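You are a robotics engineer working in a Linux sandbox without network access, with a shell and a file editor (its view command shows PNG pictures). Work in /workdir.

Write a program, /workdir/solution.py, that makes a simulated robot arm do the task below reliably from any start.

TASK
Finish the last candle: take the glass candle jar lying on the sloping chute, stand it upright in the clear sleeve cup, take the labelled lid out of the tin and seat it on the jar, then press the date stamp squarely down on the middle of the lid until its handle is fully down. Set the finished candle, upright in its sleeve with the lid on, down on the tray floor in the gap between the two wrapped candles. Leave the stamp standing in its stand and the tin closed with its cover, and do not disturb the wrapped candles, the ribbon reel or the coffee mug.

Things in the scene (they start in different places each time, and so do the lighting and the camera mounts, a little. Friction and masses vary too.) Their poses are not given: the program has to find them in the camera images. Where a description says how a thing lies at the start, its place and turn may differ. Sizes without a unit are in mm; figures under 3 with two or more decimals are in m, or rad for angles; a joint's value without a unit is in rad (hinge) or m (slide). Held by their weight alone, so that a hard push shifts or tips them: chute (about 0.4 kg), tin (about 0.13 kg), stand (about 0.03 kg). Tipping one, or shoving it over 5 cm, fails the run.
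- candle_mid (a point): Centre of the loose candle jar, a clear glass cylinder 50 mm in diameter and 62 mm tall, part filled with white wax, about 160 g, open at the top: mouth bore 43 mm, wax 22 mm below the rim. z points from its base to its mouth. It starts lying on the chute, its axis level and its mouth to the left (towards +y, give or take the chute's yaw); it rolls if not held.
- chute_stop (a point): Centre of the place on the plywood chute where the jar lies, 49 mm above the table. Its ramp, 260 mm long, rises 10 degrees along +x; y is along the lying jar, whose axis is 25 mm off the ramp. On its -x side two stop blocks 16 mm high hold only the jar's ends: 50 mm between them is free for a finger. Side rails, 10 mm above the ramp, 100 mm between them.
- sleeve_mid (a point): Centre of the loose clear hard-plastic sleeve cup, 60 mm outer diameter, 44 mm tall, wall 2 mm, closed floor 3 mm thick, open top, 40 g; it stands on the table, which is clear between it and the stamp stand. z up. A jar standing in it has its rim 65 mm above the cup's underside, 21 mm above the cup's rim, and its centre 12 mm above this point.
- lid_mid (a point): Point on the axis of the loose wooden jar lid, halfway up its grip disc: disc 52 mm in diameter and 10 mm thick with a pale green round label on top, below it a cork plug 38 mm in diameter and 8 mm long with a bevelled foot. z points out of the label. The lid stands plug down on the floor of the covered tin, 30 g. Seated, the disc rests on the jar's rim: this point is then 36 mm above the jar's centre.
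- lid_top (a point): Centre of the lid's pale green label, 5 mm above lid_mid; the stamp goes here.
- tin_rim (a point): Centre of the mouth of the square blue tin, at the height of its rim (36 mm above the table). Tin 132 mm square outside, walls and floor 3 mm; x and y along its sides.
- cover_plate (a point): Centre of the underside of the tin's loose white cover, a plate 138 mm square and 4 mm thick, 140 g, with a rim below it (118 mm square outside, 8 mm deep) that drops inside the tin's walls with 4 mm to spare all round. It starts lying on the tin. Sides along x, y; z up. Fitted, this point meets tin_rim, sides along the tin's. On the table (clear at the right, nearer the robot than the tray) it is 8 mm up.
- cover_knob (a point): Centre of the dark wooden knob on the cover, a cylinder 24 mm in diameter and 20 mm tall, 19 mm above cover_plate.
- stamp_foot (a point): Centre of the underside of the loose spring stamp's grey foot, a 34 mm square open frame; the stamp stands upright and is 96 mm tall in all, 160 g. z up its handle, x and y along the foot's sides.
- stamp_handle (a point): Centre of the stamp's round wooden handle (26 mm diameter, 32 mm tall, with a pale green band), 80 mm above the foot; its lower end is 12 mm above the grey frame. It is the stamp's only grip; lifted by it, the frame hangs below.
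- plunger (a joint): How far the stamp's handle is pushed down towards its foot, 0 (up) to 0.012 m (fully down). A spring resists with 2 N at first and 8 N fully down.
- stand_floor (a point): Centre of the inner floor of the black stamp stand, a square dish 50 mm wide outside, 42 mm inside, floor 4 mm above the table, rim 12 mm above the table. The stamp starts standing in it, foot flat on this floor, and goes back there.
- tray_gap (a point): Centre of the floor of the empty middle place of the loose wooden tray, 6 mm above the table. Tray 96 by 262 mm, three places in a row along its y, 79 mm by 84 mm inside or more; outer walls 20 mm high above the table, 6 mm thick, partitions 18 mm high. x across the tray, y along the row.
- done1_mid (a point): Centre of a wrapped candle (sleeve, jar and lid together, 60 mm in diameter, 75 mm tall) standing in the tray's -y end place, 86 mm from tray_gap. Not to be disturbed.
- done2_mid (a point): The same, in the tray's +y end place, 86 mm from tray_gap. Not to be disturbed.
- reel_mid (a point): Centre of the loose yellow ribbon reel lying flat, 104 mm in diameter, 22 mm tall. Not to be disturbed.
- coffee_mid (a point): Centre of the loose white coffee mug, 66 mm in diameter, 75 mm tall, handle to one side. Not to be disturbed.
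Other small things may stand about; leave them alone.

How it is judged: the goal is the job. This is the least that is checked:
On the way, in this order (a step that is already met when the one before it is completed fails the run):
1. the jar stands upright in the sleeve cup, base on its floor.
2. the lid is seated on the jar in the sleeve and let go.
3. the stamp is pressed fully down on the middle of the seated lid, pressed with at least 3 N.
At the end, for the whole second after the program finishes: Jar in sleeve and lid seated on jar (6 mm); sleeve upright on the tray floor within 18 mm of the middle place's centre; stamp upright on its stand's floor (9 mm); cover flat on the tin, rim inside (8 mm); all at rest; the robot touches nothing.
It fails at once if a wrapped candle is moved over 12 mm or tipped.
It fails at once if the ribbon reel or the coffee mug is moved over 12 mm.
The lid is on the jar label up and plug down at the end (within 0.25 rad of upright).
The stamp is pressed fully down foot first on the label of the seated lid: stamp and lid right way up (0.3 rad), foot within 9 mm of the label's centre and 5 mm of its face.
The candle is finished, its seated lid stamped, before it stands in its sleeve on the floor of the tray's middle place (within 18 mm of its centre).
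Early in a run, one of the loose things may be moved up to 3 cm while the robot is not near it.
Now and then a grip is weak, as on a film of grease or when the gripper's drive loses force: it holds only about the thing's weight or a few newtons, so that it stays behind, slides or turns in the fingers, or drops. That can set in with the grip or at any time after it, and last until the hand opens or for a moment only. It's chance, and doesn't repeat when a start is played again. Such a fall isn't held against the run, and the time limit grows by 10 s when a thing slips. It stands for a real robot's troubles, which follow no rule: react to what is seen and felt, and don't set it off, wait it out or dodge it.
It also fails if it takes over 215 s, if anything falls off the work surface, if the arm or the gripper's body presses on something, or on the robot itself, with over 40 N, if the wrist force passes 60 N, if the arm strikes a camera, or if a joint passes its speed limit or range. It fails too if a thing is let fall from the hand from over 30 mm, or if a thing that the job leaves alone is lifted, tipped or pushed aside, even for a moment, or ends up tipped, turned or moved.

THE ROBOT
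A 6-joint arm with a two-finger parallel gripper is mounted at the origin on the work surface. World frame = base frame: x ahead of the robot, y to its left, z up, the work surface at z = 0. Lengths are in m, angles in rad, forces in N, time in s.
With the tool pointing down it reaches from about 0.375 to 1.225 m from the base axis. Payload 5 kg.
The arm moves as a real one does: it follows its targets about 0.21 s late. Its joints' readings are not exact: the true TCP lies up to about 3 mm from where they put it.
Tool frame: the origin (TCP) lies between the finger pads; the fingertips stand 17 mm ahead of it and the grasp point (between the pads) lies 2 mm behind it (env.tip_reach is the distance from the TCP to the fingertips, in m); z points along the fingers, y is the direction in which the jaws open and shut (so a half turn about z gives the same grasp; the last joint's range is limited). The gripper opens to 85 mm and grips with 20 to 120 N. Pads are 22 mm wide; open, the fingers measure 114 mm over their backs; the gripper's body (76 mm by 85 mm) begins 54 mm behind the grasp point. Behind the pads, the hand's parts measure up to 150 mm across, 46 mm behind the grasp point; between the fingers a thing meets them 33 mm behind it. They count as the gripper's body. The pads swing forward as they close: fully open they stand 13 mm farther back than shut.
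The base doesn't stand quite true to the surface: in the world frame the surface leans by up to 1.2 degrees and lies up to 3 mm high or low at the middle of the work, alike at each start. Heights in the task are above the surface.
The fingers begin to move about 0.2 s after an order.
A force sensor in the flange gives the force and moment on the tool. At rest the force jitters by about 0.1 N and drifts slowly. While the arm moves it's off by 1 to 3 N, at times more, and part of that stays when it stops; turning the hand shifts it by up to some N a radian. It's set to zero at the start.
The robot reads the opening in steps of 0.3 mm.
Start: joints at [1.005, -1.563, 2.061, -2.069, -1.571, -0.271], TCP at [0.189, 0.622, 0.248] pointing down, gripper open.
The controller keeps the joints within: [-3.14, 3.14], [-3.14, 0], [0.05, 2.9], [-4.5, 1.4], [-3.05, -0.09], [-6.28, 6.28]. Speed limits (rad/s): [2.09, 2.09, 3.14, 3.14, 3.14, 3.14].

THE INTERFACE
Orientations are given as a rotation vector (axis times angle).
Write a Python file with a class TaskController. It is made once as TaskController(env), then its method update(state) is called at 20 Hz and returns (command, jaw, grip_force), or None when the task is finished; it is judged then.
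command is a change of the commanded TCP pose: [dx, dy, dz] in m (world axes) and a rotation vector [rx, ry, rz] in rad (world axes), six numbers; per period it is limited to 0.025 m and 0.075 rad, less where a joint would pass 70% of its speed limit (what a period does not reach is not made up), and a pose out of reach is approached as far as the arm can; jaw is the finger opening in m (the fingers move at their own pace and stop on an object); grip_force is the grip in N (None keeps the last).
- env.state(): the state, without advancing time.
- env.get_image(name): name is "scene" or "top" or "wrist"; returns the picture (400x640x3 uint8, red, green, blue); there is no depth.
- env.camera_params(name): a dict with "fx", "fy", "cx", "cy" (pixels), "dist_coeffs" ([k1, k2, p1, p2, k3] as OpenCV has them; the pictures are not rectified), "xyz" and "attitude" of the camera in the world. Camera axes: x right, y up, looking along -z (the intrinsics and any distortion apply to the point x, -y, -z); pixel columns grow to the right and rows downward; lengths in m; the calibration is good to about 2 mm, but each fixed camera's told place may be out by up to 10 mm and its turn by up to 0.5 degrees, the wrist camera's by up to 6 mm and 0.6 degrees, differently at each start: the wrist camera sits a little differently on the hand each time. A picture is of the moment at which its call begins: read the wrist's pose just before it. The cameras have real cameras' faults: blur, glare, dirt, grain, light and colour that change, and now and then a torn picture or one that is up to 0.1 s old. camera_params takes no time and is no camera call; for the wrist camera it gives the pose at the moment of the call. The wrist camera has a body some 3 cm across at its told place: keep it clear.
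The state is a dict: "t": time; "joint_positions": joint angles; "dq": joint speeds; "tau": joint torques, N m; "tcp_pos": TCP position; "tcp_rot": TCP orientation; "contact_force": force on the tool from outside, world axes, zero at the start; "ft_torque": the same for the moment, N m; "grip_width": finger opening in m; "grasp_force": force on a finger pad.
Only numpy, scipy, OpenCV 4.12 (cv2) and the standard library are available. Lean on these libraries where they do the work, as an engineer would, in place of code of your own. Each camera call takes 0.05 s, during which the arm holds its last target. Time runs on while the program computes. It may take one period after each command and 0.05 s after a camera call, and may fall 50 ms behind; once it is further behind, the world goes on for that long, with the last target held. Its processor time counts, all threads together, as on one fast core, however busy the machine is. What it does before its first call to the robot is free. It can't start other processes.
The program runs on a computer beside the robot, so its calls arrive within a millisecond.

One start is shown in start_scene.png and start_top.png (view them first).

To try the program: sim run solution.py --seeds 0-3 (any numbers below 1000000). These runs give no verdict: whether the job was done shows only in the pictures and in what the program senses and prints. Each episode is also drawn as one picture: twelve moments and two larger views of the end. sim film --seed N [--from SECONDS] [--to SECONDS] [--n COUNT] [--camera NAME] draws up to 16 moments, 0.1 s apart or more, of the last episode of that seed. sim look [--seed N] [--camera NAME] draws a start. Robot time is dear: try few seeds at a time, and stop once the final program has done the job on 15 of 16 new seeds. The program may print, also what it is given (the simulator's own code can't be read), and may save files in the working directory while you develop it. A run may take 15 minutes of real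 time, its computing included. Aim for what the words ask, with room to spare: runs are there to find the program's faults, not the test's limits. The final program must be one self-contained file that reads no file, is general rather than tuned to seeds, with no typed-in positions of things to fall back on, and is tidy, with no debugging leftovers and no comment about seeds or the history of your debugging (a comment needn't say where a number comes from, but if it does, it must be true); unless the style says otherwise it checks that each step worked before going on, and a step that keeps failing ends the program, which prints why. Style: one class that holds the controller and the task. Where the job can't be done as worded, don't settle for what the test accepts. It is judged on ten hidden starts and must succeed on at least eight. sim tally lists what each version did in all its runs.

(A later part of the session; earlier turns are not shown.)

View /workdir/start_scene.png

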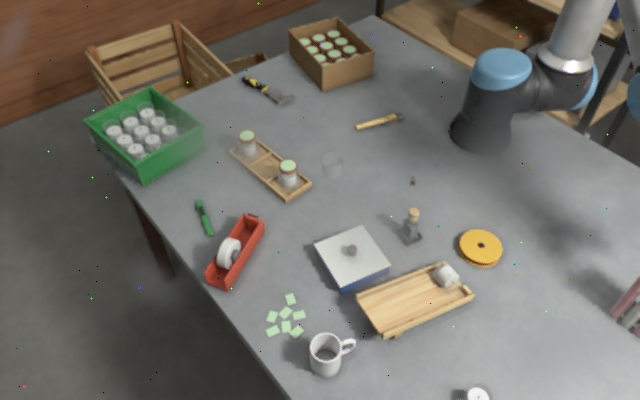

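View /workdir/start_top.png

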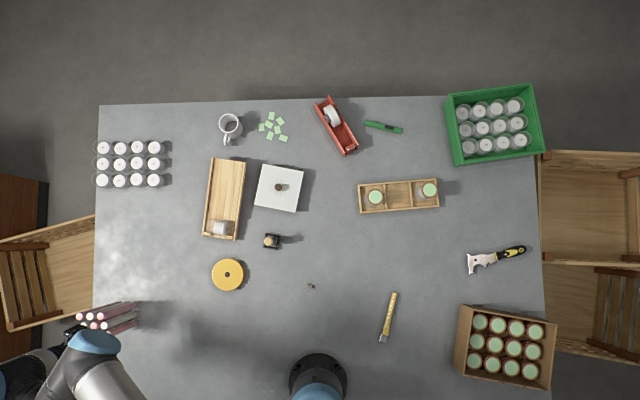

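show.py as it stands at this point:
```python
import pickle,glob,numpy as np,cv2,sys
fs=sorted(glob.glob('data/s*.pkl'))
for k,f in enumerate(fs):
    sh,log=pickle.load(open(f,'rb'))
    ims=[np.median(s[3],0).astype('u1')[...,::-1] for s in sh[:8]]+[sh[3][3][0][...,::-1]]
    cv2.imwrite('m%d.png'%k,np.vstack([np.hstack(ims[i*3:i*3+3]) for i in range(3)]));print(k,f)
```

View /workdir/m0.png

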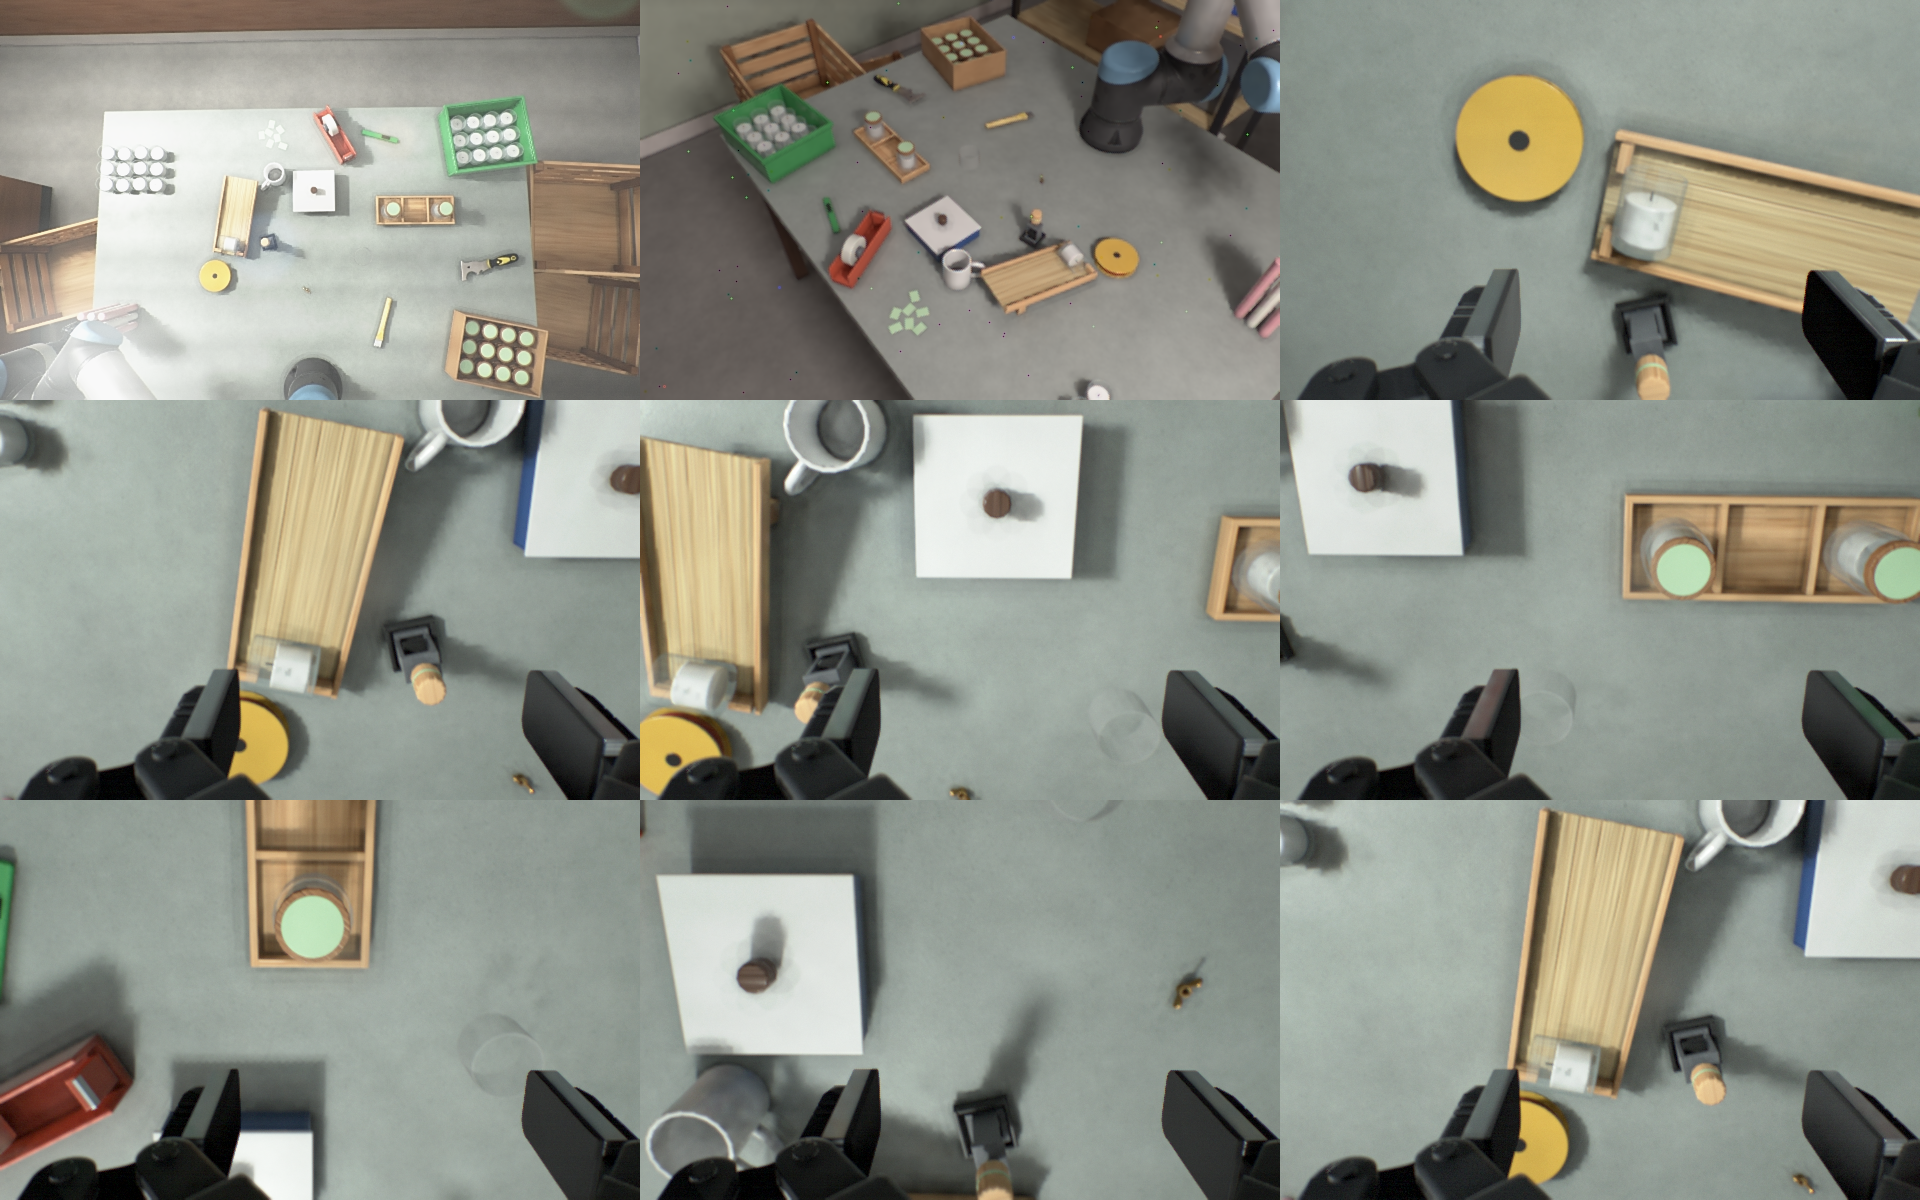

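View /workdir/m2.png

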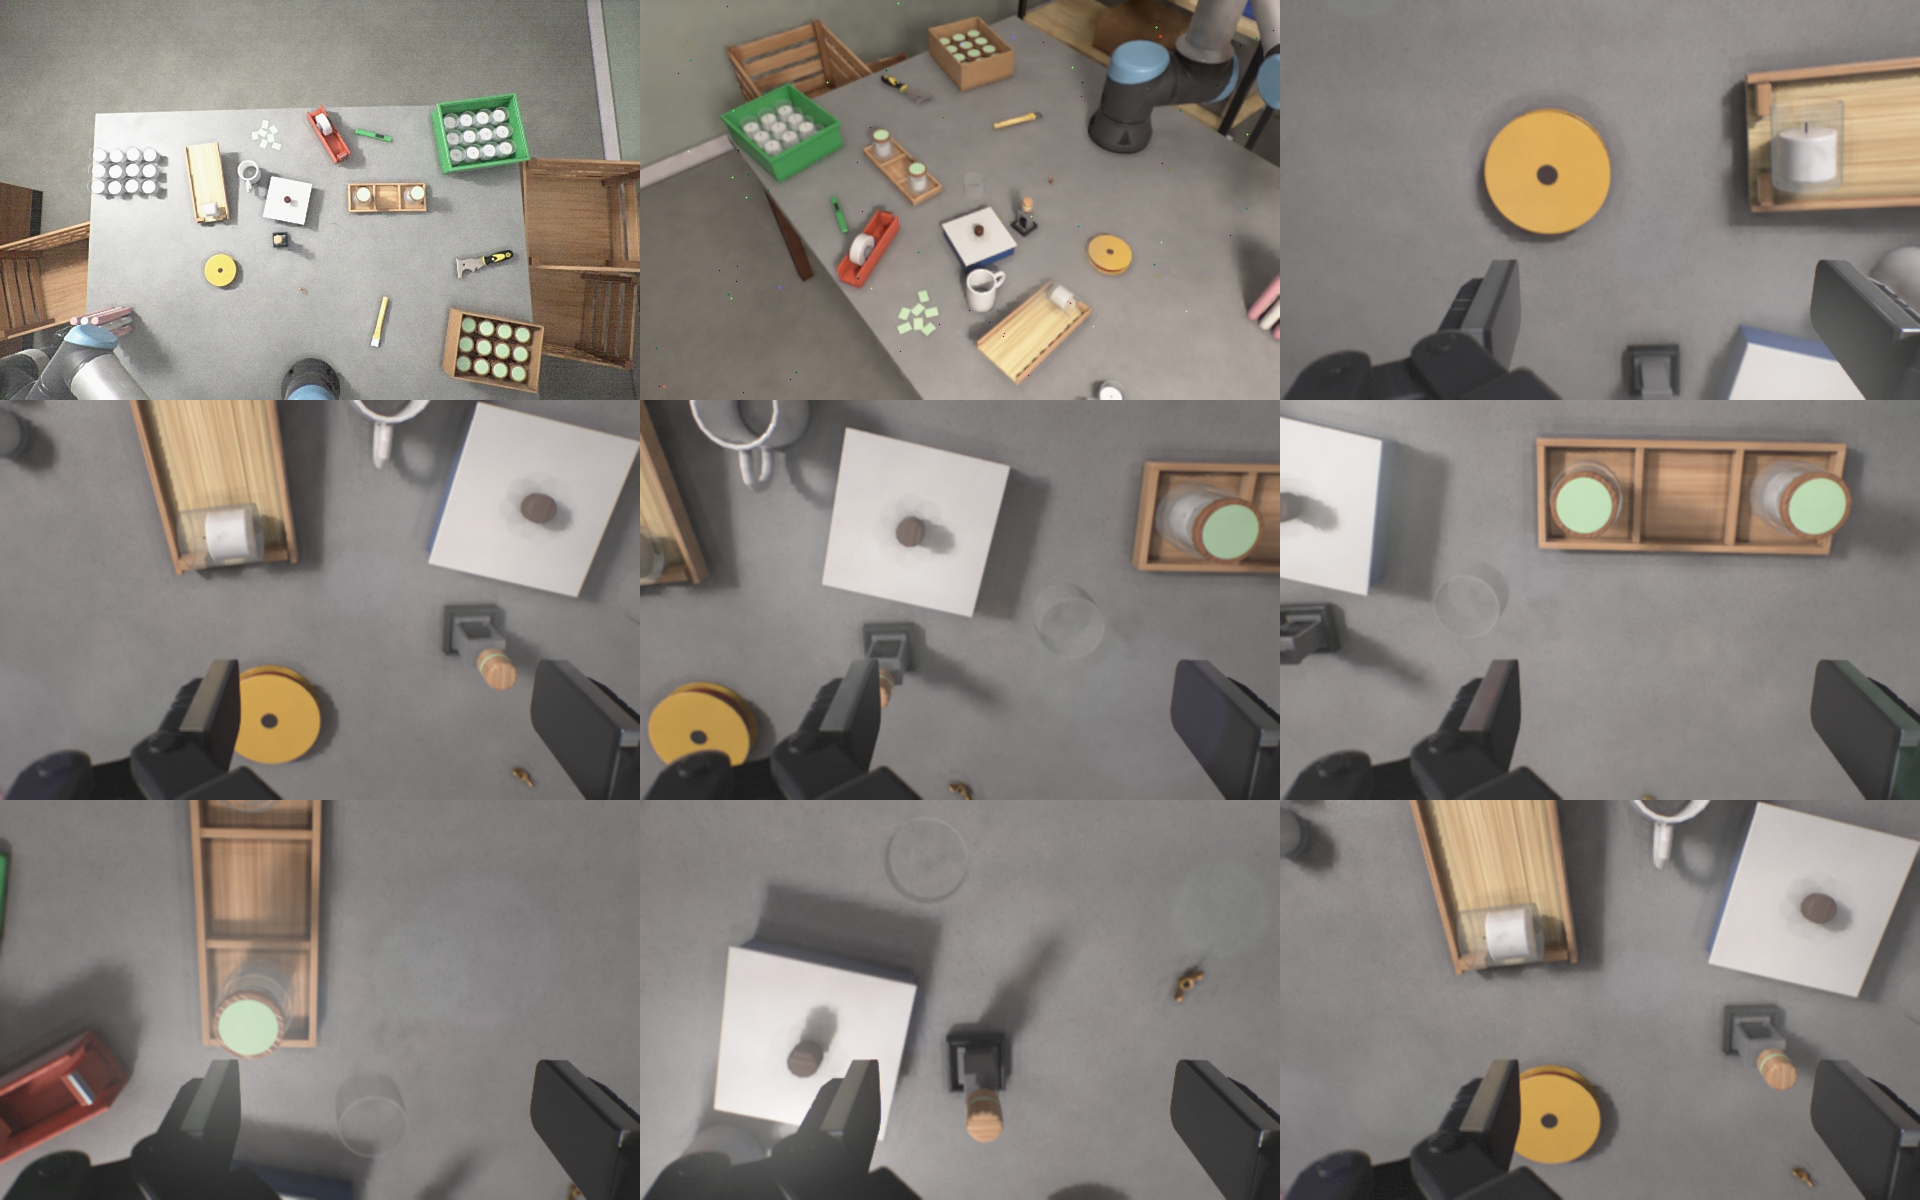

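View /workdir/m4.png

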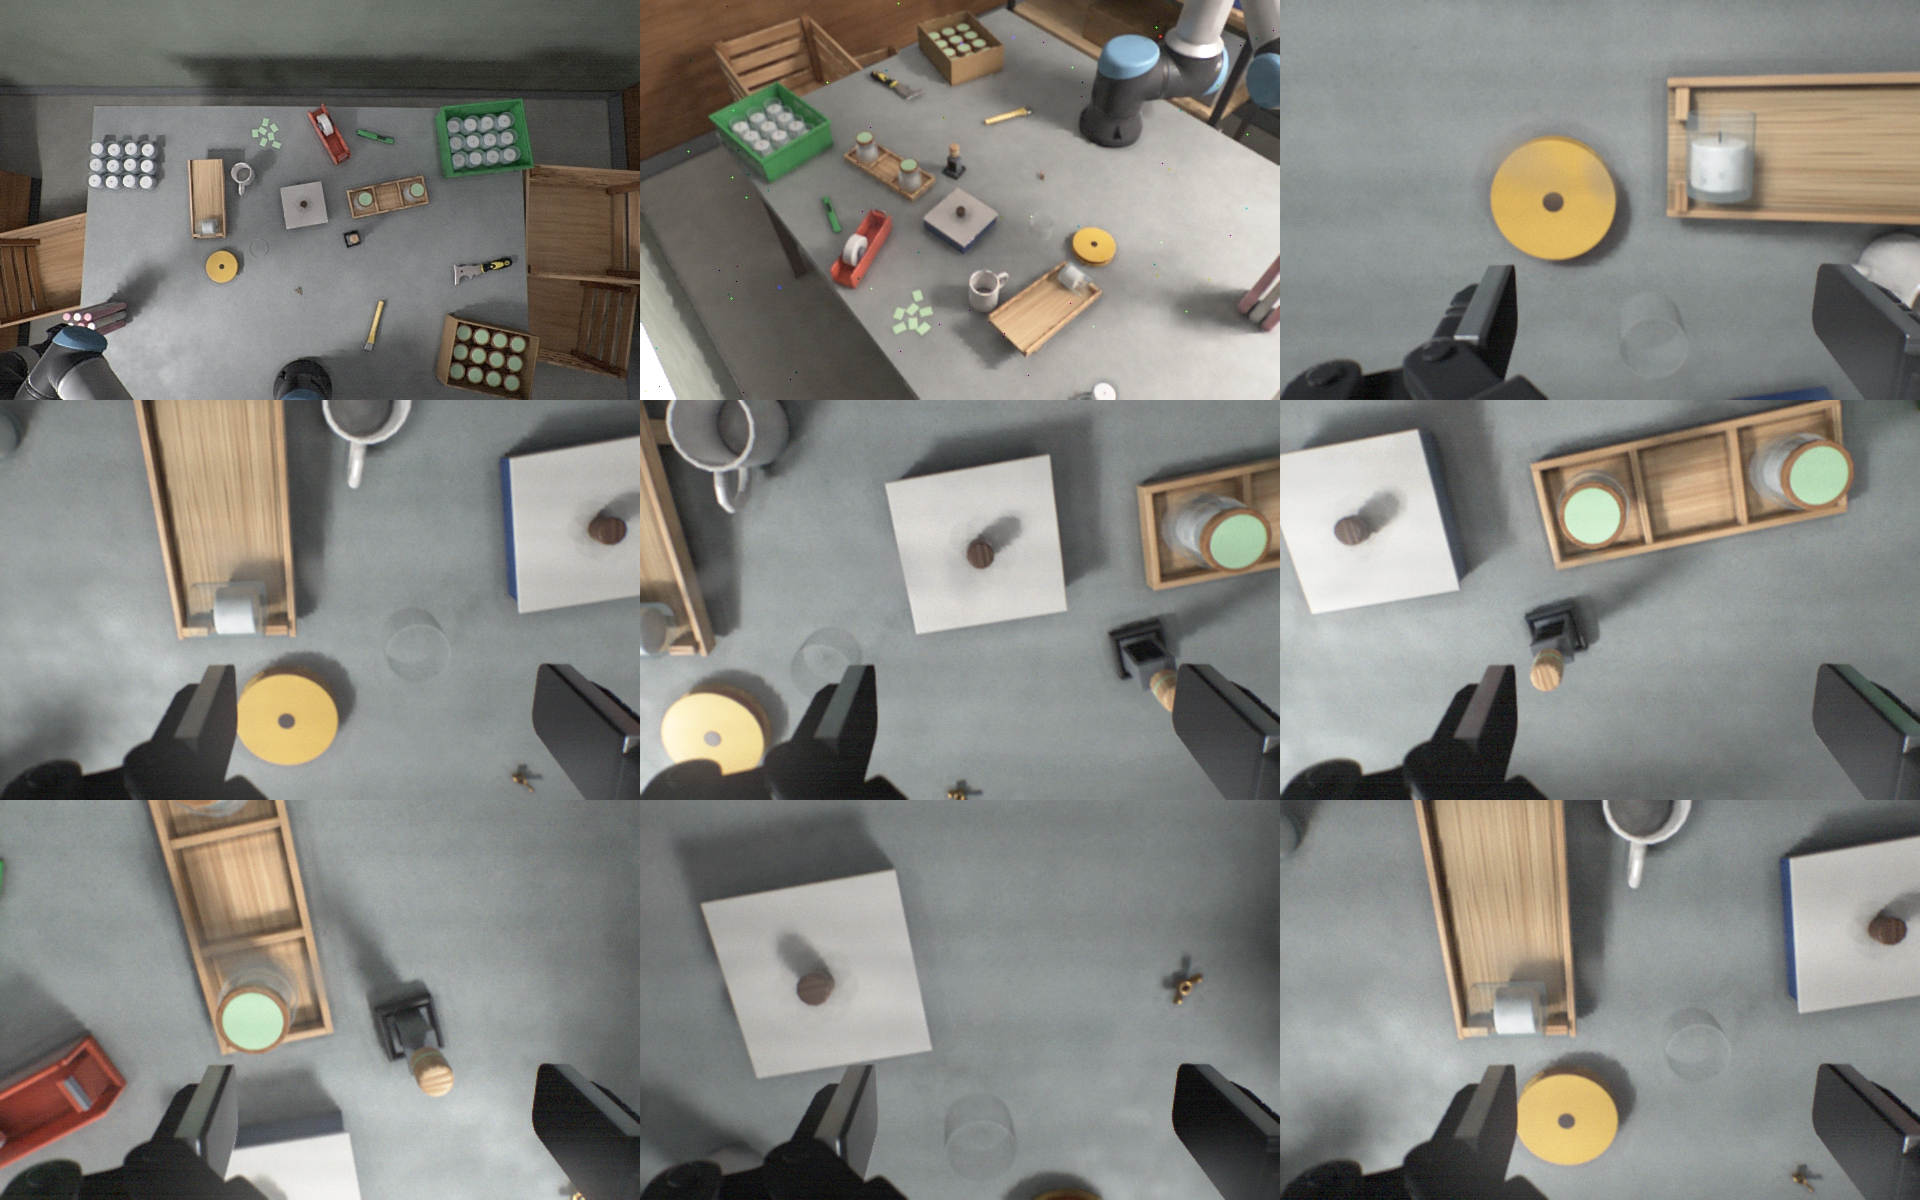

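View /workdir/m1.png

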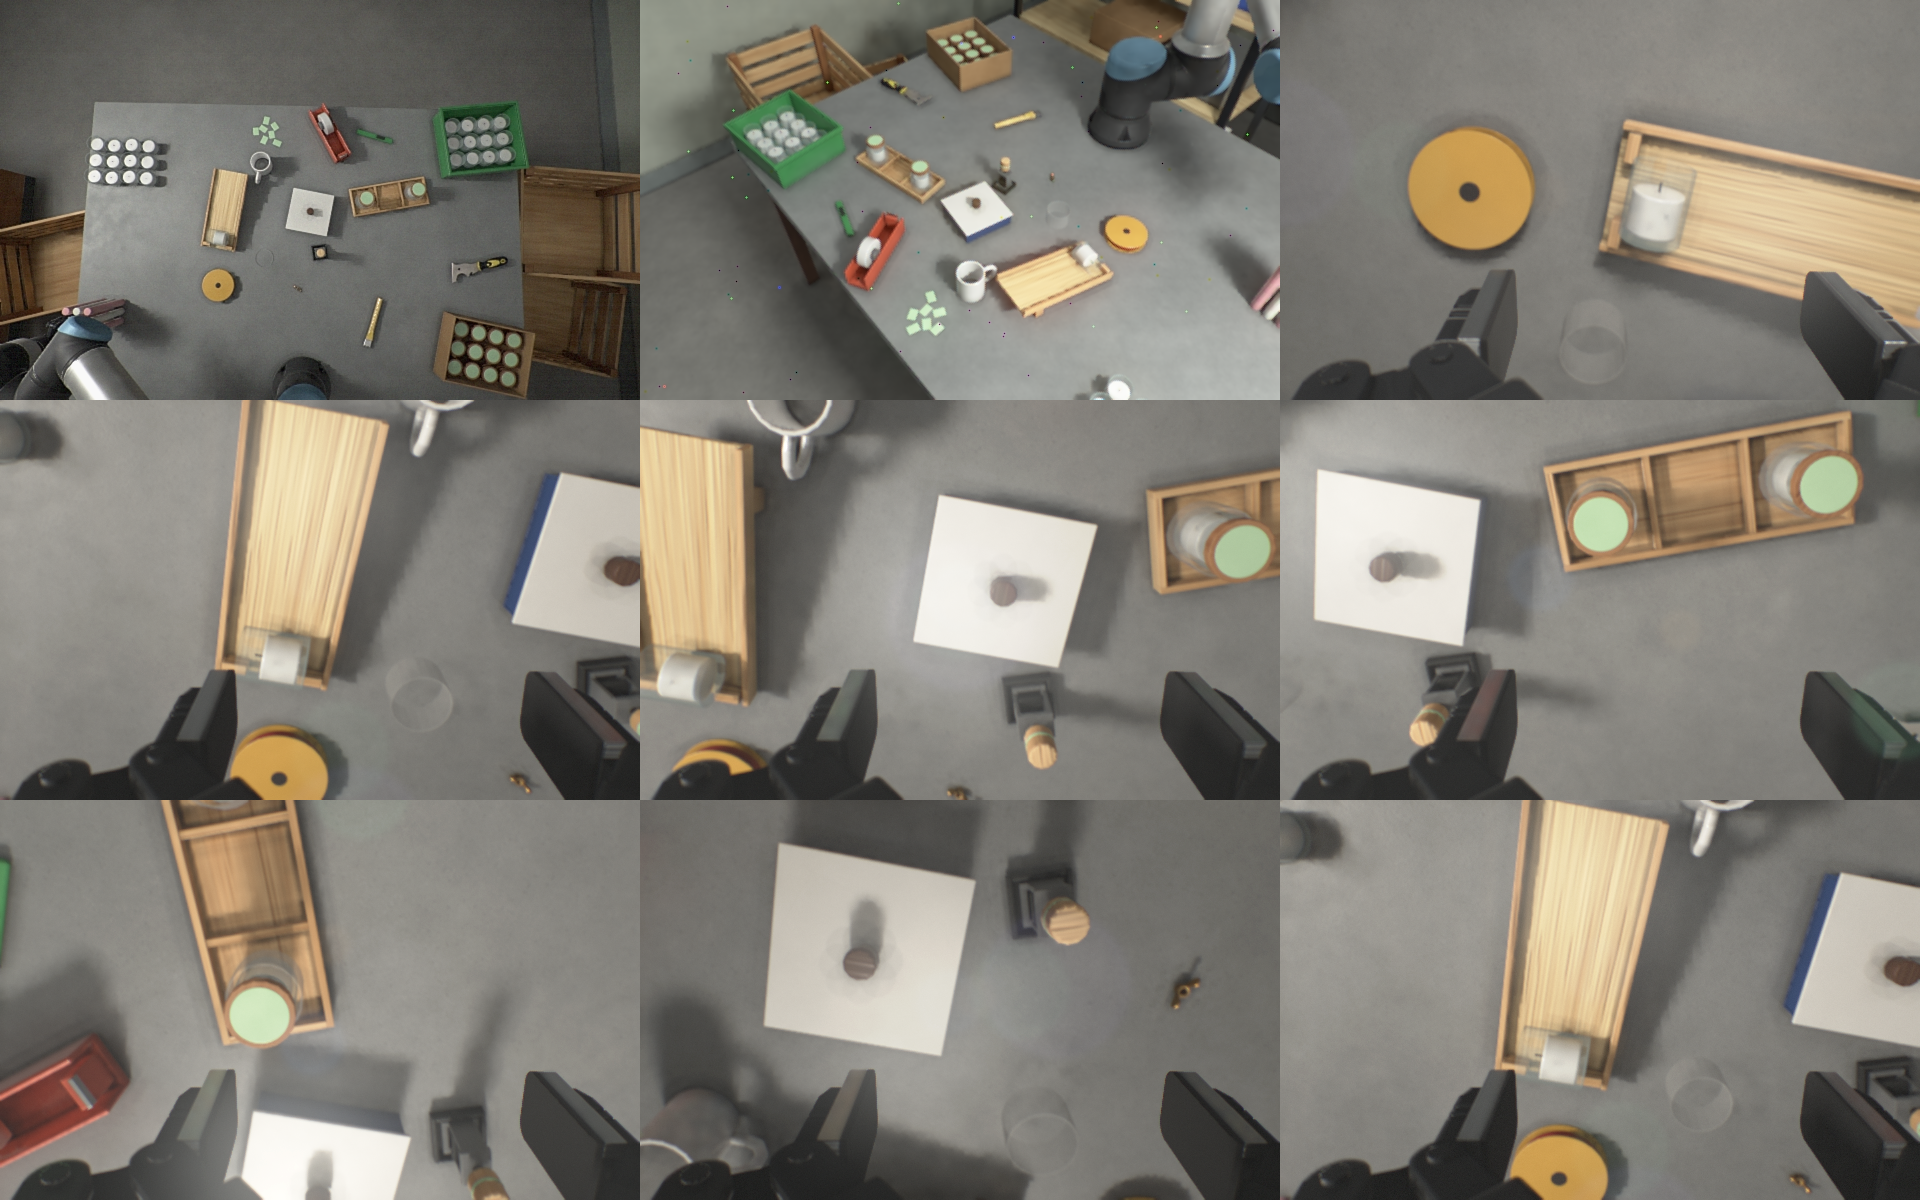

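```bash
cd /workdir; cat > rect.py <<'E'
import pickle,numpy as np,cv2
from scipy.spatial.transform import Rotation as R
def rect(s,x,y,z,half=.08,res=.00033):
    c=s[2];Rc=R.from_rotvec(c['attitude']).as_matrix()@np.diag([1,-1,-1])
    g=np.arange(half,-half,-res);xs,ys=np.meshgrid(g+x,g+y,indexing='ij')
    P=(np.stack([xs,ys,0*xs+z],-1)-c['xyz'])@Rc
    uv=(P[...,:2]/P[...,2:]*c['fx']+[c['cx'],c['cy']]).astype('f4')
    im=cv2.remap(np.mean(s[3],0).astype('u1')[...,::-1].copy(),uv,None,cv2.INTER_CUBIC)
    for k in range(0,len(g),30): cv2.line(im,(k,0),(k,8),(0,0,255));cv2.line(im,(0,k),(8,k),(0,0,255))
    return im
sh,_=pickle.load(open('data/first.pk','rb'))
s2,_=pickle.load(open('data/s455568.pkl','rb'))
a=[rect(sh[7],.5,.31,.049),rect(sh[5],.51,-.13,.012),rect(sh[6],.43,.07,.044)]
b=[rect(s2[2],.57,.33,.049),rect(sh[4],.61,-.23,.081),cv2.resize(s2[7][3][0][250:370,190:310,::-1],a[0].shape[:2],interpolation=cv2.INTER_CUBIC)]
cv2.imwrite('m.png',np.vstack([np.hstack(a),np.hstack(b)]))
E
python3 rect.py
```

View /workdir/m.png

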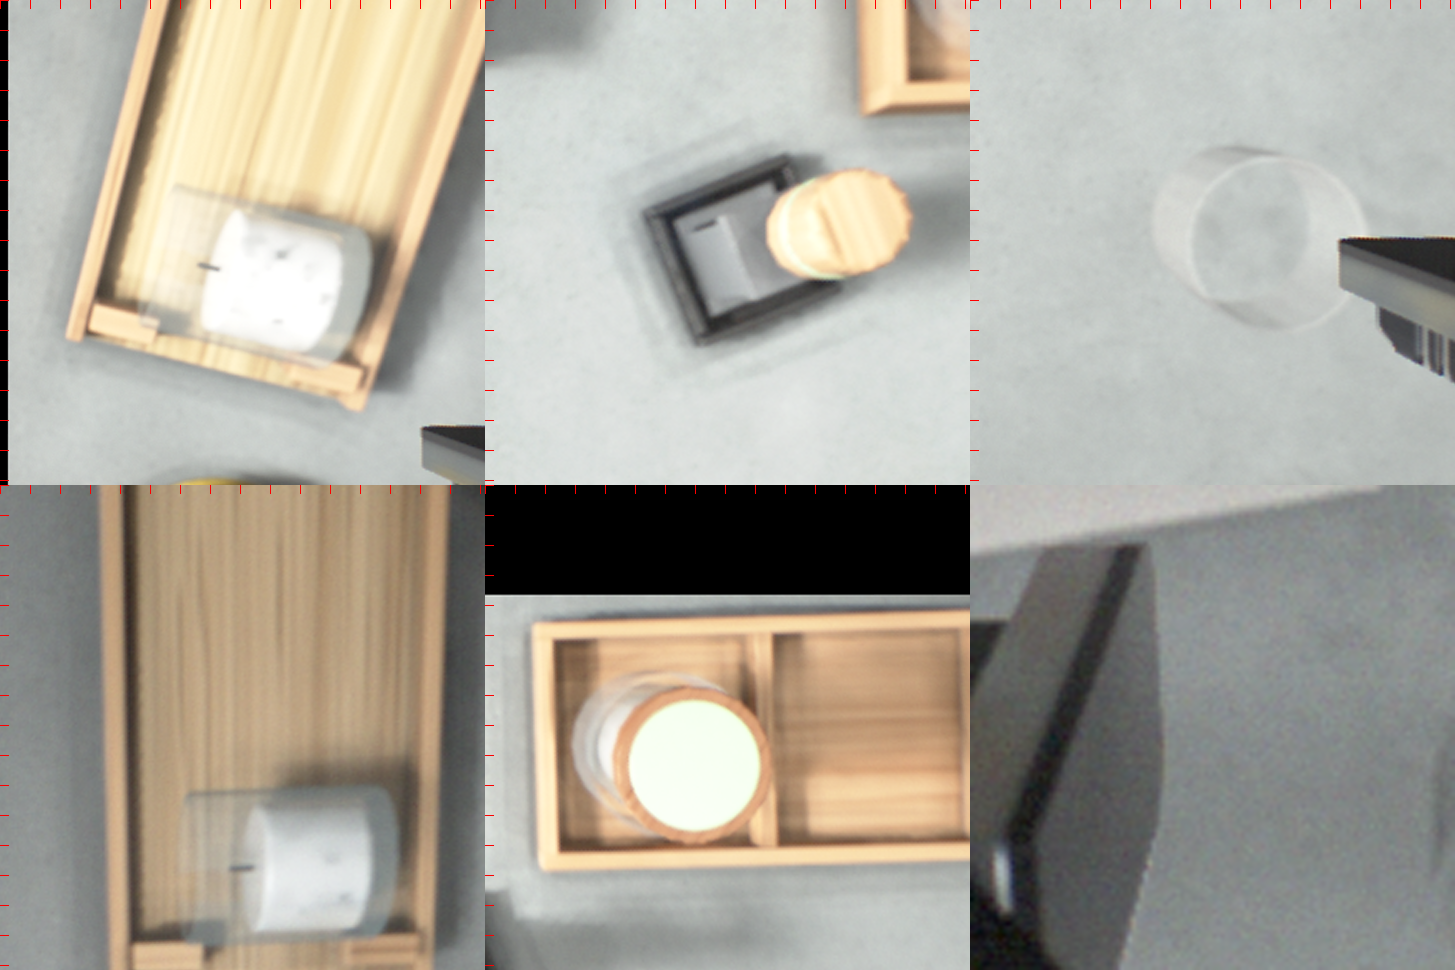

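```bash
cd /workdir; cat > head.py <<'E'
"""Finish the last candle: jar into sleeve, lid on jar, stamp on lid, candle into tray.

Everything is found with the wrist camera, by fitting outline models to image edges.
An opening sweep finds the things and calibrates the camera mount and the table plane;
each thing is then measured again from close by just before it is handled.

Units are m, rad, N and s, in a frame that lies on the measured table plane. Places in
that plane are complex numbers x + iy. A thing's pose is (x, y, z, yaw), z being the
height of its underside. A hand pose is (x, y, z, heading, roll, lean).
"""
from types import SimpleNamespace

import cv2
import numpy as np
from scipy.optimize import least_squares
from scipy.spatial.transform import Rotation

PERIOD = 0.05
TOOL_DOWN = Rotation.from_euler("x", np.pi)
RAMP = np.radians(10)
BRIGHT, DARK, RIDGE = 1, -1, 0      # what is inside an outline; RIDGE is a thin bright line


def outline(xy, normal, top, bottom, channel, kind):
    """Silhouette samples: an edge shows at `bottom` where it faces the camera, else at `top`."""
    ones = np.ones(len(xy))
    return SimpleNamespace(xy=xy, normal=normal * ones, top=top * ones, bottom=bottom * ones,
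                           channel=channel, kind=kind)


def circle(radius, top, bottom, channel, kind, centre=0.0, count=36):
    normal = np.exp(2j * np.pi * np.arange(count) / count)
    return outline(centre + radius * normal, normal, top, bottom, channel, kind)


def box(half_x, half_y, top, bottom, channel, kind, centre=0.0, slope=0.0):
    along = np.linspace(-0.85, 0.85, 9)
    xy = centre + np.r_[half_x + 1j * half_y * along, -half_x + 1j * half_y * along,
                        half_x * along + 1j * half_y, half_x * along - 1j * half_y]
    normal = np.repeat([1, -1, 1j, -1j], len(along))
    return outline(xy, normal, top + slope * xy.real, bottom + slope * xy.real, channel, kind)


def lying_cylinder(radius, start, end, axis_height, channel, kind):
    along, across = np.linspace(start, end, 11)[1:-1], np.linspace(-0.7, 0.7, 9) * radius
    xy = np.r_[end + 1j * across, start + 1j * across, along + 1j * radius, along - 1j * radius]
    bulge = np.sqrt(np.maximum(radius ** 2 - xy.imag ** 2, 0))
    normal = np.repeat([1, -1, 1j, -1j], len(along))
    return outline(xy, normal, axis_height + bulge, axis_height - bulge, channel, kind)


MODELS = {
    "chute": [box(0.129, 0.056, 0.033, 0.018, "warm", BRIGHT, 0.093, np.tan(RAMP))],
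    "tray": [box(0.048, 0.131, 0.020, 0.0, "warm", BRIGHT),
             circle(0.022, 0.081, 0.081, "green", BRIGHT, 0.086j, 12),
             circle(0.022, 0.081, 0.081, "green", BRIGHT, -0.086j, 12)],
    "cover": [box(0.069, 0.069, 0.012, 0.008, "grey", BRIGHT),
              circle(0.012, 0.037, 0.012, "grey", DARK, count=16)],
    "reel": [circle(0.052, 0.022, 0.020, "warm", BRIGHT), circle(0.008, 0.022, 0.022, "grey", DARK, count=12)],
    "mug": [circle(0.0315, 0.075, 0.075, "grey", RIDGE)],
    "stand": [box(0.025, 0.025, 0.012, 0.0, "grey", DARK)],
    "stamp": [circle(0.013, 0.096, 0.064, "warm", BRIGHT)],
    "sleeve": [circle(0.029, 0.044, 0.044, "grey", RIDGE, count=48)],
    "lid": [circle(0.022, 0.018, 0.018, "green", BRIGHT)],
    "jar": [circle(0.021, 0.040, 0.006, "blue", BRIGHT)],
    "lying jar": [lying_cylinder(0.021, -0.025, 0.009, 0.025, "blue", BRIGHT)],
}
E
cat > vis.py <<'E'
    # ------------------------------------------------------------------ seeing

    @staticmethod
    def make_view(frames, camera, state):
        """A wrist picture, split into the channels the models use, and where it was taken from."""
        red, green, blue = cv2.split(np.median(frames, axis=0).astype(np.float32))
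        total = red + green + blue + 60
        channels = {"grey": (red + green + blue) / 3, "blue": blue,
                    "warm": 400 * (red - blue) / total, "green": 400 * (green - red) / total}
        for name in ("grey", "blue"):
            channels[name] = channels[name] * (140 / max(float(np.median(channels[name][::4, ::4])), 20.0))
        clear = np.ones(red.shape, np.float32)
        clear[250:, :255] = clear[250:, 505:] = clear[375:] = 0      # the open fingers
        return SimpleNamespace(
            channels=channels, clear=clear, cache={}, focal=camera["fx"],
            centre=camera["cx"] + 1j * camera["cy"], xyz=np.array(camera["xyz"]),
            axes=Rotation.from_rotvec(camera["attitude"]).as_matrix() * [1, -1, -1],
            tcp=state["tcp_pos"], tool=Rotation.from_rotvec(state["tcp_rot"]))

    @staticmethod
    def table_frame(calibration):
        return Rotation.from_rotvec([*calibration[6:8], 0]), np.array([0, 0, calibration[8]])

    def camera_pose(self, view, calibration=None):
        """Axes and place of the camera in the table frame."""
        calibration = self.calibration if calibration is None else calibration
        tilt, origin = self.table_frame(calibration)
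        to_table = tilt.as_matrix().T
        axes = view.axes @ cv2.Rodrigues(calibration[:3])[0]
        return to_table @ axes, to_table @ (view.xyz + view.axes @ calibration[3:6] - origin)

    @staticmethod
    def project(view, camera, xy, z):
        """Pixels (column + i row) of points."""
        axes, xyz = camera
        dx, dy, dz = xy.real - xyz[0], xy.imag - xyz[1], z - xyz[2]
        u, v, depth = (dx * a[0] + dy * a[1] + dz * a[2] for a in axes.T)
        return view.centre + view.focal * (u + 1j * v) / np.maximum(depth, 0.01)

    def trace(self, view, camera, part, poses):
        """Pixels of an outline and its outward normals in the picture, one row for each pose."""
        poses = np.atleast_2d(poses)
        turn = np.exp(1j * poses[:, 3:])
        xy, normal = poses[:, :1] + 1j * poses[:, 1:2] + turn * part.xy, turn * part.normal
        axes, xyz = camera
        facing = ((complex(*xyz[:2]) - xy) * normal.conj()).real > 0
        z = poses[:, 2:3] + np.where(facing, part.bottom, part.top)
        normal = normal.real * complex(*axes[0, :2]) + normal.imag * complex(*axes[1, :2])
        return self.project(view, camera, xy, z), normal / np.abs(normal)

    @staticmethod
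    def sample(image, pixels):
        return cv2.remap(image, pixels.real.astype(np.float32), pixels.imag.astype(np.float32), cv2.INTER_LINEAR)

    @staticmethod
    def features(view, part, blur):
        """Gradient (or curvature, for a ridge) scaled so that faint and strong edges count alike."""
        key = (part.channel, part.kind == RIDGE, blur)
        if key not in view.cache:
            image = cv2.GaussianBlur(view.channels[part.channel], (0, 0), blur)
            if part.kind == RIDGE:
                layers = [cv2.Sobel(image, -1, *order, scale=blur ** 2 / 4) for order in ((2, 0), (0, 2), (1, 1))]
                floor = 0.6
            else:
                layers = [cv2.Sobel(image, -1, *order, scale=blur / 8) for order in ((1, 0), (0, 1))]
                floor = 4.0
            size = np.sqrt(sum(layer * layer for layer in layers) + floor ** 2)
            view.cache[key] = cv2.merge([-layer / size for layer in layers])
        return view.cache[key]

    def score(self, name, views, poses, step):
        """How well the pictures show the thing at each pose, from -1 to 1; `step` is the slack."""
        total, seen = np.zeros(len(poses)), np.zeros(len(poses))
        for view in views:
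            camera = self.camera_pose(view)
            height = MODELS[name][0].top.mean() + poses[0, 2]
            middle = self.project(view, camera, poses[:, 0] + 1j * poses[:, 1], height) - view.centre
            near = np.flatnonzero((abs(middle.real) < 350) & (abs(middle.imag) < 240))
            blur = max(1.5, round(0.5 * step * view.focal / (camera[1][2] - height)))
            for rows in np.array_split(near, len(near) // 2000 + 1) if len(near) else ():
                for part in MODELS[name]:
                    pixels, n = self.trace(view, camera, part, poses[rows])
                    f = self.sample(self.features(view, part, blur), pixels)
                    if part.kind == RIDGE:
                        match = f[..., 0] * n.real ** 2 + f[..., 1] * n.imag ** 2 + 2 * f[..., 2] * n.real * n.imag
                    else:
                        match = part.kind * (f[..., 0] * n.real + f[..., 1] * n.imag)
                    clear = self.sample(view.clear, pixels)
                    total[rows] += (match * clear).sum(axis=1)
                    seen[rows] += clear.sum(axis=1)
        count = sum(len(part.xy) for part in MODELS[name])
        return total / np.maximum(seen, count * min(len(views), 1.5))

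    @staticmethod
    def grid(centre, half_size, step, z=0.0, yaws=(0.0,)):
        xs, ys = (c + np.arange(-h, h + step / 2, step) for c, h in zip(centre, np.broadcast_to(half_size, 2)))
        return np.stack(np.meshgrid(xs, ys, [z], yaws), axis=-1).reshape(-1, 4)

    def search(self, name, views, poses, step):
        """The best of the candidate poses, refined to the edges."""
        best = poses[np.argmax(self.score(name, views, poses, step))]
        return self.fit(name, views, best, turn=np.ptp(poses[:, 3]) > 0)

    def find_edges(self, view, part, pixels, normals, reach):
        """The strongest edge within `reach` pixels along each normal, and whether it is clear."""
        offsets = np.arange(-reach - 3, reach + 3.1, 0.5)
        line = pixels[:, None] + normals[:, None] * offsets
        profile = sum(self.sample(view.channels[part.channel], line + 1j * normals[:, None] * side)
                      for side in (-2, -1, 0, 1, 2)) / 5
        profile = cv2.GaussianBlur(profile, (9, 1), 2)
        if part.kind == RIDGE:
            response = np.minimum(profile[:, 6:-6] - profile[:, :-12], profile[:, 6:-6] - profile[:, 12:])
            response += profile[:, 6:-6] - (profile[:, :-12] + profile[:, 12:]) / 2
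        else:
            response = part.kind * (profile[:, 4:-8] - profile[:, 8:-4])
        index, rows = response[:, 1:-1].argmax(axis=1) + 1, np.arange(len(pixels))
        left, peak, right = (response[rows, index + k] for k in (-1, 0, 1))
        shift = np.clip((right - left) / np.maximum(2 * (2 * peak - left - right), 1e-6), -0.5, 0.5)
        clear = (peak > (1.5 if part.kind == RIDGE else 3.0)) & (peak >= np.maximum(left, right))
        return pixels + normals * (offsets[6:-6][index] + shift / 2), clear

    def fit(self, name, views, pose, turn=False, rise=False):
        """Fit the model to the edges. Gives the pose and the share of the outline that agrees."""
        pose, free = np.array(pose, float), np.array([True, True, rise, turn])
        cameras = [self.camera_pose(view) for view in views]
        count = sum(len(part.xy) for part in MODELS[name])
        for reach in (7, 4, 3):
            matches, seen = [], 0
            for view, camera in zip(views, cameras):
                for part in MODELS[name]:
                    pixels, normals = (a[0] for a in self.trace(view, camera, part, pose))
                    visible = self.sample(view.clear, pixels[None])[0] > 0.99
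                    if visible.any():
                        edges, clear = self.find_edges(view, part, pixels, normals, reach)
                        matches.append((view, camera, part, edges, normals, visible & clear))
                        seen += visible.sum()
            if sum(match[-1].sum() for match in matches) < 8:
                return pose, 0.0

            def misfit(values):
                pose[free] = values
                return np.concatenate([((self.trace(v, c, part, pose)[0][0] - edges) * n.conj()).real[use]
                                       for v, c, part, edges, n, use in matches])

            result = least_squares(misfit, pose[free], loss="cauchy", x_scale="jac", max_nfev=6, ftol=1e-3)
            pose[free] = result.x
        return pose, np.sum(abs(result.fun) < 1.8) / max(seen, 0.8 * count)
E
cat > off.py <<'E'
import pickle,glob,time,sys,numpy as np,cv2
np.set_printoptions(precision=4,suppress=True,linewidth=200)
exec(open('head.py').read()+'\nclass T:\n'+open('vis.py').read())
def draw(t,v,items):
    im=v.img[...,::-1].copy()
    for n,p in items:
        for part in MODELS[n]:
            for q in t.trace(v,t.camera_pose(v),part,p)[0][0]:
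                if abs(q)<2000: cv2.circle(im,(int(round(q.real)),int(round(q.imag))),1,(0,0,255),-1)
    return im
def load(f):
    sh,_=pickle.load(open(f,'rb'));vs=[]
    for n,st,c,fr in sh[2:8]:
        v=T.make_view(fr,c,st);v.img=np.median(fr,0).astype('u1');vs.append(v)
    return vs
if __name__=='__main__':
  for k,f in enumerate(sorted(glob.glob('data/s*.pkl'))):
    t=T();t.calibration=np.zeros(9);vs=load(f);items=[];print(f)
    for n,z,step,yaws in [('chute',0,.012,np.arange(-.45,.46,.09)),('tray',0,.012,np.arange(-.45,.46,.09)),('cover',.028,.012,np.arange(-.75,.76,.15)),('reel',0,.008,[0]),('mug',0,.006,[0]),('stand',0,.008,np.arange(-.75,.76,.3)),('stamp',.004,.006,[0]),('sleeve',0,.004,[0]),('lying jar',.024,.008,[1.3,1.57,1.84])]:
        t0=time.process_time();g=t.grid((.57,0),(.27,.45),step,z,yaws);s=t.score(n,vs,g,step);b=g[s.argmax()];far=np.hypot(*(g[:,:2]-b[:2]).T)>.04
        t1=time.process_time();p,q=t.fit(n,vs,b,len(yaws)>1);items.append((n,p))
        print('%10s %.2f %.2f'%(n,s.max(),s[far].max()),b,p,'%.2f  t %.2f %.2f'%(q,t1-t0,time.process_time()-t1))
    ims=[draw(t,v,items) for v in vs];cv2.imwrite('m%d.png'%k,np.vstack([np.hstack(ims[:3]),np.hstack(ims[3:])]))
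E
python3 off.py
```

```text
data/s424810.pkl
     chute 0.85 0.73 [ 0.468  0.27   0.    -0.18 ] [ 0.4668  0.2702  0.     -0.1899] 0.39  t 0.56 0.03
      tray 0.68 0.42 [ 0.564 -0.354  0.     0.   ] [ 0.5669 -0.359   0.      0.0045] 0.40  t 0.94 0.04
     cover 0.93 0.57 [ 0.636 -0.018  0.028  0.   ] [ 0.6399 -0.0147  0.028  -0.0032] 0.53  t 0.60 0.04
      reel 0.79 0.46 [0.372 0.318 0.    0.   ] [0.3702 0.3224 0.     0.    ] 0.85  t 0.19 0.02
       mug 0.51 0.47 [0.474 0.096 0.    0.   ] [0.472  0.0946 0.     0.    ] 0.27  t 0.20 0.03
     stand 0.75 0.58 [0.476 0.142 0.    0.15 ] [0.4742 0.1409 0.     0.1661] 0.48  t 0.60 0.02
     stamp 0.95 0.46 [0.474 0.144 0.004 0.   ] [0.474  0.1447 0.004  0.    ] 0.51  t 0.09 0.01
    sleeve 0.63 0.47 [0.696 0.11  0.    0.   ] [0.696  0.1112 0.     0.    ] 0.37  t 0.38 0.01
 lying jar 0.89 0.74 [0.468 0.27  0.024 1.3  ] [0.4693 0.2709 0.024  1.3493] 0.61  t 0.18 0.01
data/s432918.pkl
     chute 0.87 0.72 [ 0.48   0.282  0.    -0.18 ] [ 0.4769  0.2774  0.     -0.1836] 0.62  t 0.39 0.01
      tray 0.78 0.40 [ 0.624 -0.294  0.     0.18 ] [ 0.622  -0.2928  0.      0.1727] 0.50  t 0.62 0.02
     cover 0.94 0.50 [ 0.564 -0.018  0.028 -0.15 ] [ 0.5643 -0.0216  0.028  -0.1854] 0.59  t 0.60 0.05
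      reel 0.81 0.38 [0.332 0.278 0.    0.   ] [0.3275 0.2792 0.     0.    ] 0.75  t 0.20 0.02
       mug 0.52 0.50 [0.438 0.096 0.    0.   ] [0.436  0.0929 0.     0.    ] 0.22  t 0.17 0.02
     stand 0.77 0.69 [ 0.436 -0.058  0.     0.15 ] [ 0.436 -0.058  0.     0.15 ] 0.21  t 0.34 0.01
     stamp 0.95 0.44 [ 0.432 -0.054  0.004  0.   ] [ 0.4319 -0.053   0.004   0.    ] 0.53  t 0.07 0.01
    sleeve 0.54 0.45 [0.428 0.138 0.    0.   ] [0.4283 0.1393 0.     0.    ] 0.81  t 0.34 0.02
 lying jar 0.90 0.62 [0.476 0.278 0.024 1.57 ] [0.4767 0.2783 0.024  1.4063] 0.71  t 0.21 0.01
data/s432992.pkl
     chute 0.75 0.51 [0.588 0.318 0.    0.09 ] [0.6054 0.3172 0.     0.1149] 0.25  t 0.43 0.02
      tray 0.75 0.34 [ 0.624 -0.282  0.     0.   ] [ 0.6196 -0.2802  0.     -0.0135] 0.51  t 0.85 0.05
     cover 0.94 0.51 [ 0.612  0.054  0.028 -0.15 ] [ 0.6165  0.0562  0.028  -0.2231] 0.74  t 0.49 0.03
      reel 0.87 0.49 [0.396 0.294 0.    0.   ] [0.3916 0.2938 0.     0.    ] 0.61  t 0.14 0.01
       mug 0.54 0.47 [0.618 0.054 0.    0.   ] [0.6183 0.0544 0.     0.    ] 0.21  t 0.11 0.01
     stand 0.66 0.65 [ 0.484  0.086  0.    -0.15 ] [ 0.4867  0.0843  0.     -0.102 ] 0.38  t 0.35 0.02
     stamp 0.90 0.45 [0.48  0.084 0.004 0.   ] [0.4788 0.0865 0.004  0.    ] 0.41  t 0.09 0.01
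    sleeve 0.61 0.48 [0.392 0.282 0.    0.   ] [0.3924 0.2808 0.     0.    ] 0.35  t 0.34 0.01
 lying jar 0.87 0.65 [0.596 0.318 0.024 1.57 ] [0.5947 0.3179 0.024  1.6394] 0.49  t 0.17 0.02
data/s454284.pkl
     chute 0.78 0.52 [0.552 0.318 0.    0.09 ] [ 0.5489  0.3233  0.     -0.0128] 0.54  t 0.53 0.03
      tray 0.73 0.40 [ 0.552 -0.318  0.     0.09 ] [ 0.5556 -0.3192  0.      0.0704] 0.44  t 0.89 0.05
     cover 0.93 0.41 [0.66  0.018 0.028 0.15 ] [0.6592 0.0135 0.028  0.1444] 0.63  t 0.62 0.05
      reel 0.81 0.40 [0.348 0.294 0.    0.   ] [0.3465 0.2995 0.     0.    ] 0.63  t 0.15 0.01
       mug 0.56 0.47 [0.66  0.012 0.    0.   ] [0.6621 0.0125 0.     0.    ] 0.13  t 0.11 0.01
     stand 0.70 0.66 [ 0.476 -0.114  0.     0.15 ] [ 0.4772 -0.1116  0.      0.0129] 0.51  t 0.34 0.02
     stamp 0.86 0.49 [ 0.468 -0.114  0.004  0.   ] [ 0.4683 -0.1102  0.004   0.    ] 0.43  t 0.08 0.01
    sleeve 0.44 0.44 [0.368 0.27  0.    0.   ] [0.3661 0.2696 0.     0.    ] 0.26  t 0.32 0.01
 lying jar 0.90 0.67 [0.548 0.334 0.024 1.3  ] [0.5466 0.3343 0.024  1.572 ] 0.55  t 0.21 0.02
data/s455568.pkl
     chute 0.86 0.64 [0.528 0.318 0.    0.   ] [0.5265 0.3153 0.     0.0306] 0.70  t 0.30 0.01
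      tray 0.79 0.36 [ 0.624 -0.282  0.     0.18 ] [ 0.6284 -0.284   0.      0.1806] 0.48  t 0.56 0.03
     cover 0.93 0.51 [ 0.6   -0.006  0.028  0.15 ] [ 0.5978 -0.0011  0.028   0.1669] 0.76  t 0.42 0.03
      reel 0.98 0.46 [0.396 0.27  0.    0.   ] [0.396  0.2692 0.     0.    ] 0.82  t 0.12 0.01
       mug 0.55 0.51 [0.702 0.204 0.    0.   ] [0.6996 0.2015 0.     0.    ] 0.93  t 0.11 0.01
     stand 0.85 0.55 [ 0.484 -0.162  0.     0.15 ] [ 0.4876 -0.1636  0.      0.2894] 0.51  t 0.34 0.01
     stamp 0.93 0.46 [ 0.486 -0.162  0.004  0.   ] [ 0.4847 -0.1596  0.004   0.    ] 0.69  t 0.08 0.01
    sleeve 0.61 0.48 [0.476 0.146 0.    0.   ] [0.4784 0.1451 0.     0.    ] 0.82  t 0.30 0.01
 lying jar 0.77 0.73 [0.516 0.318 0.024 1.84 ] [0.5235 0.3192 0.024  1.5806] 0.44  t 0.16 0.01
```

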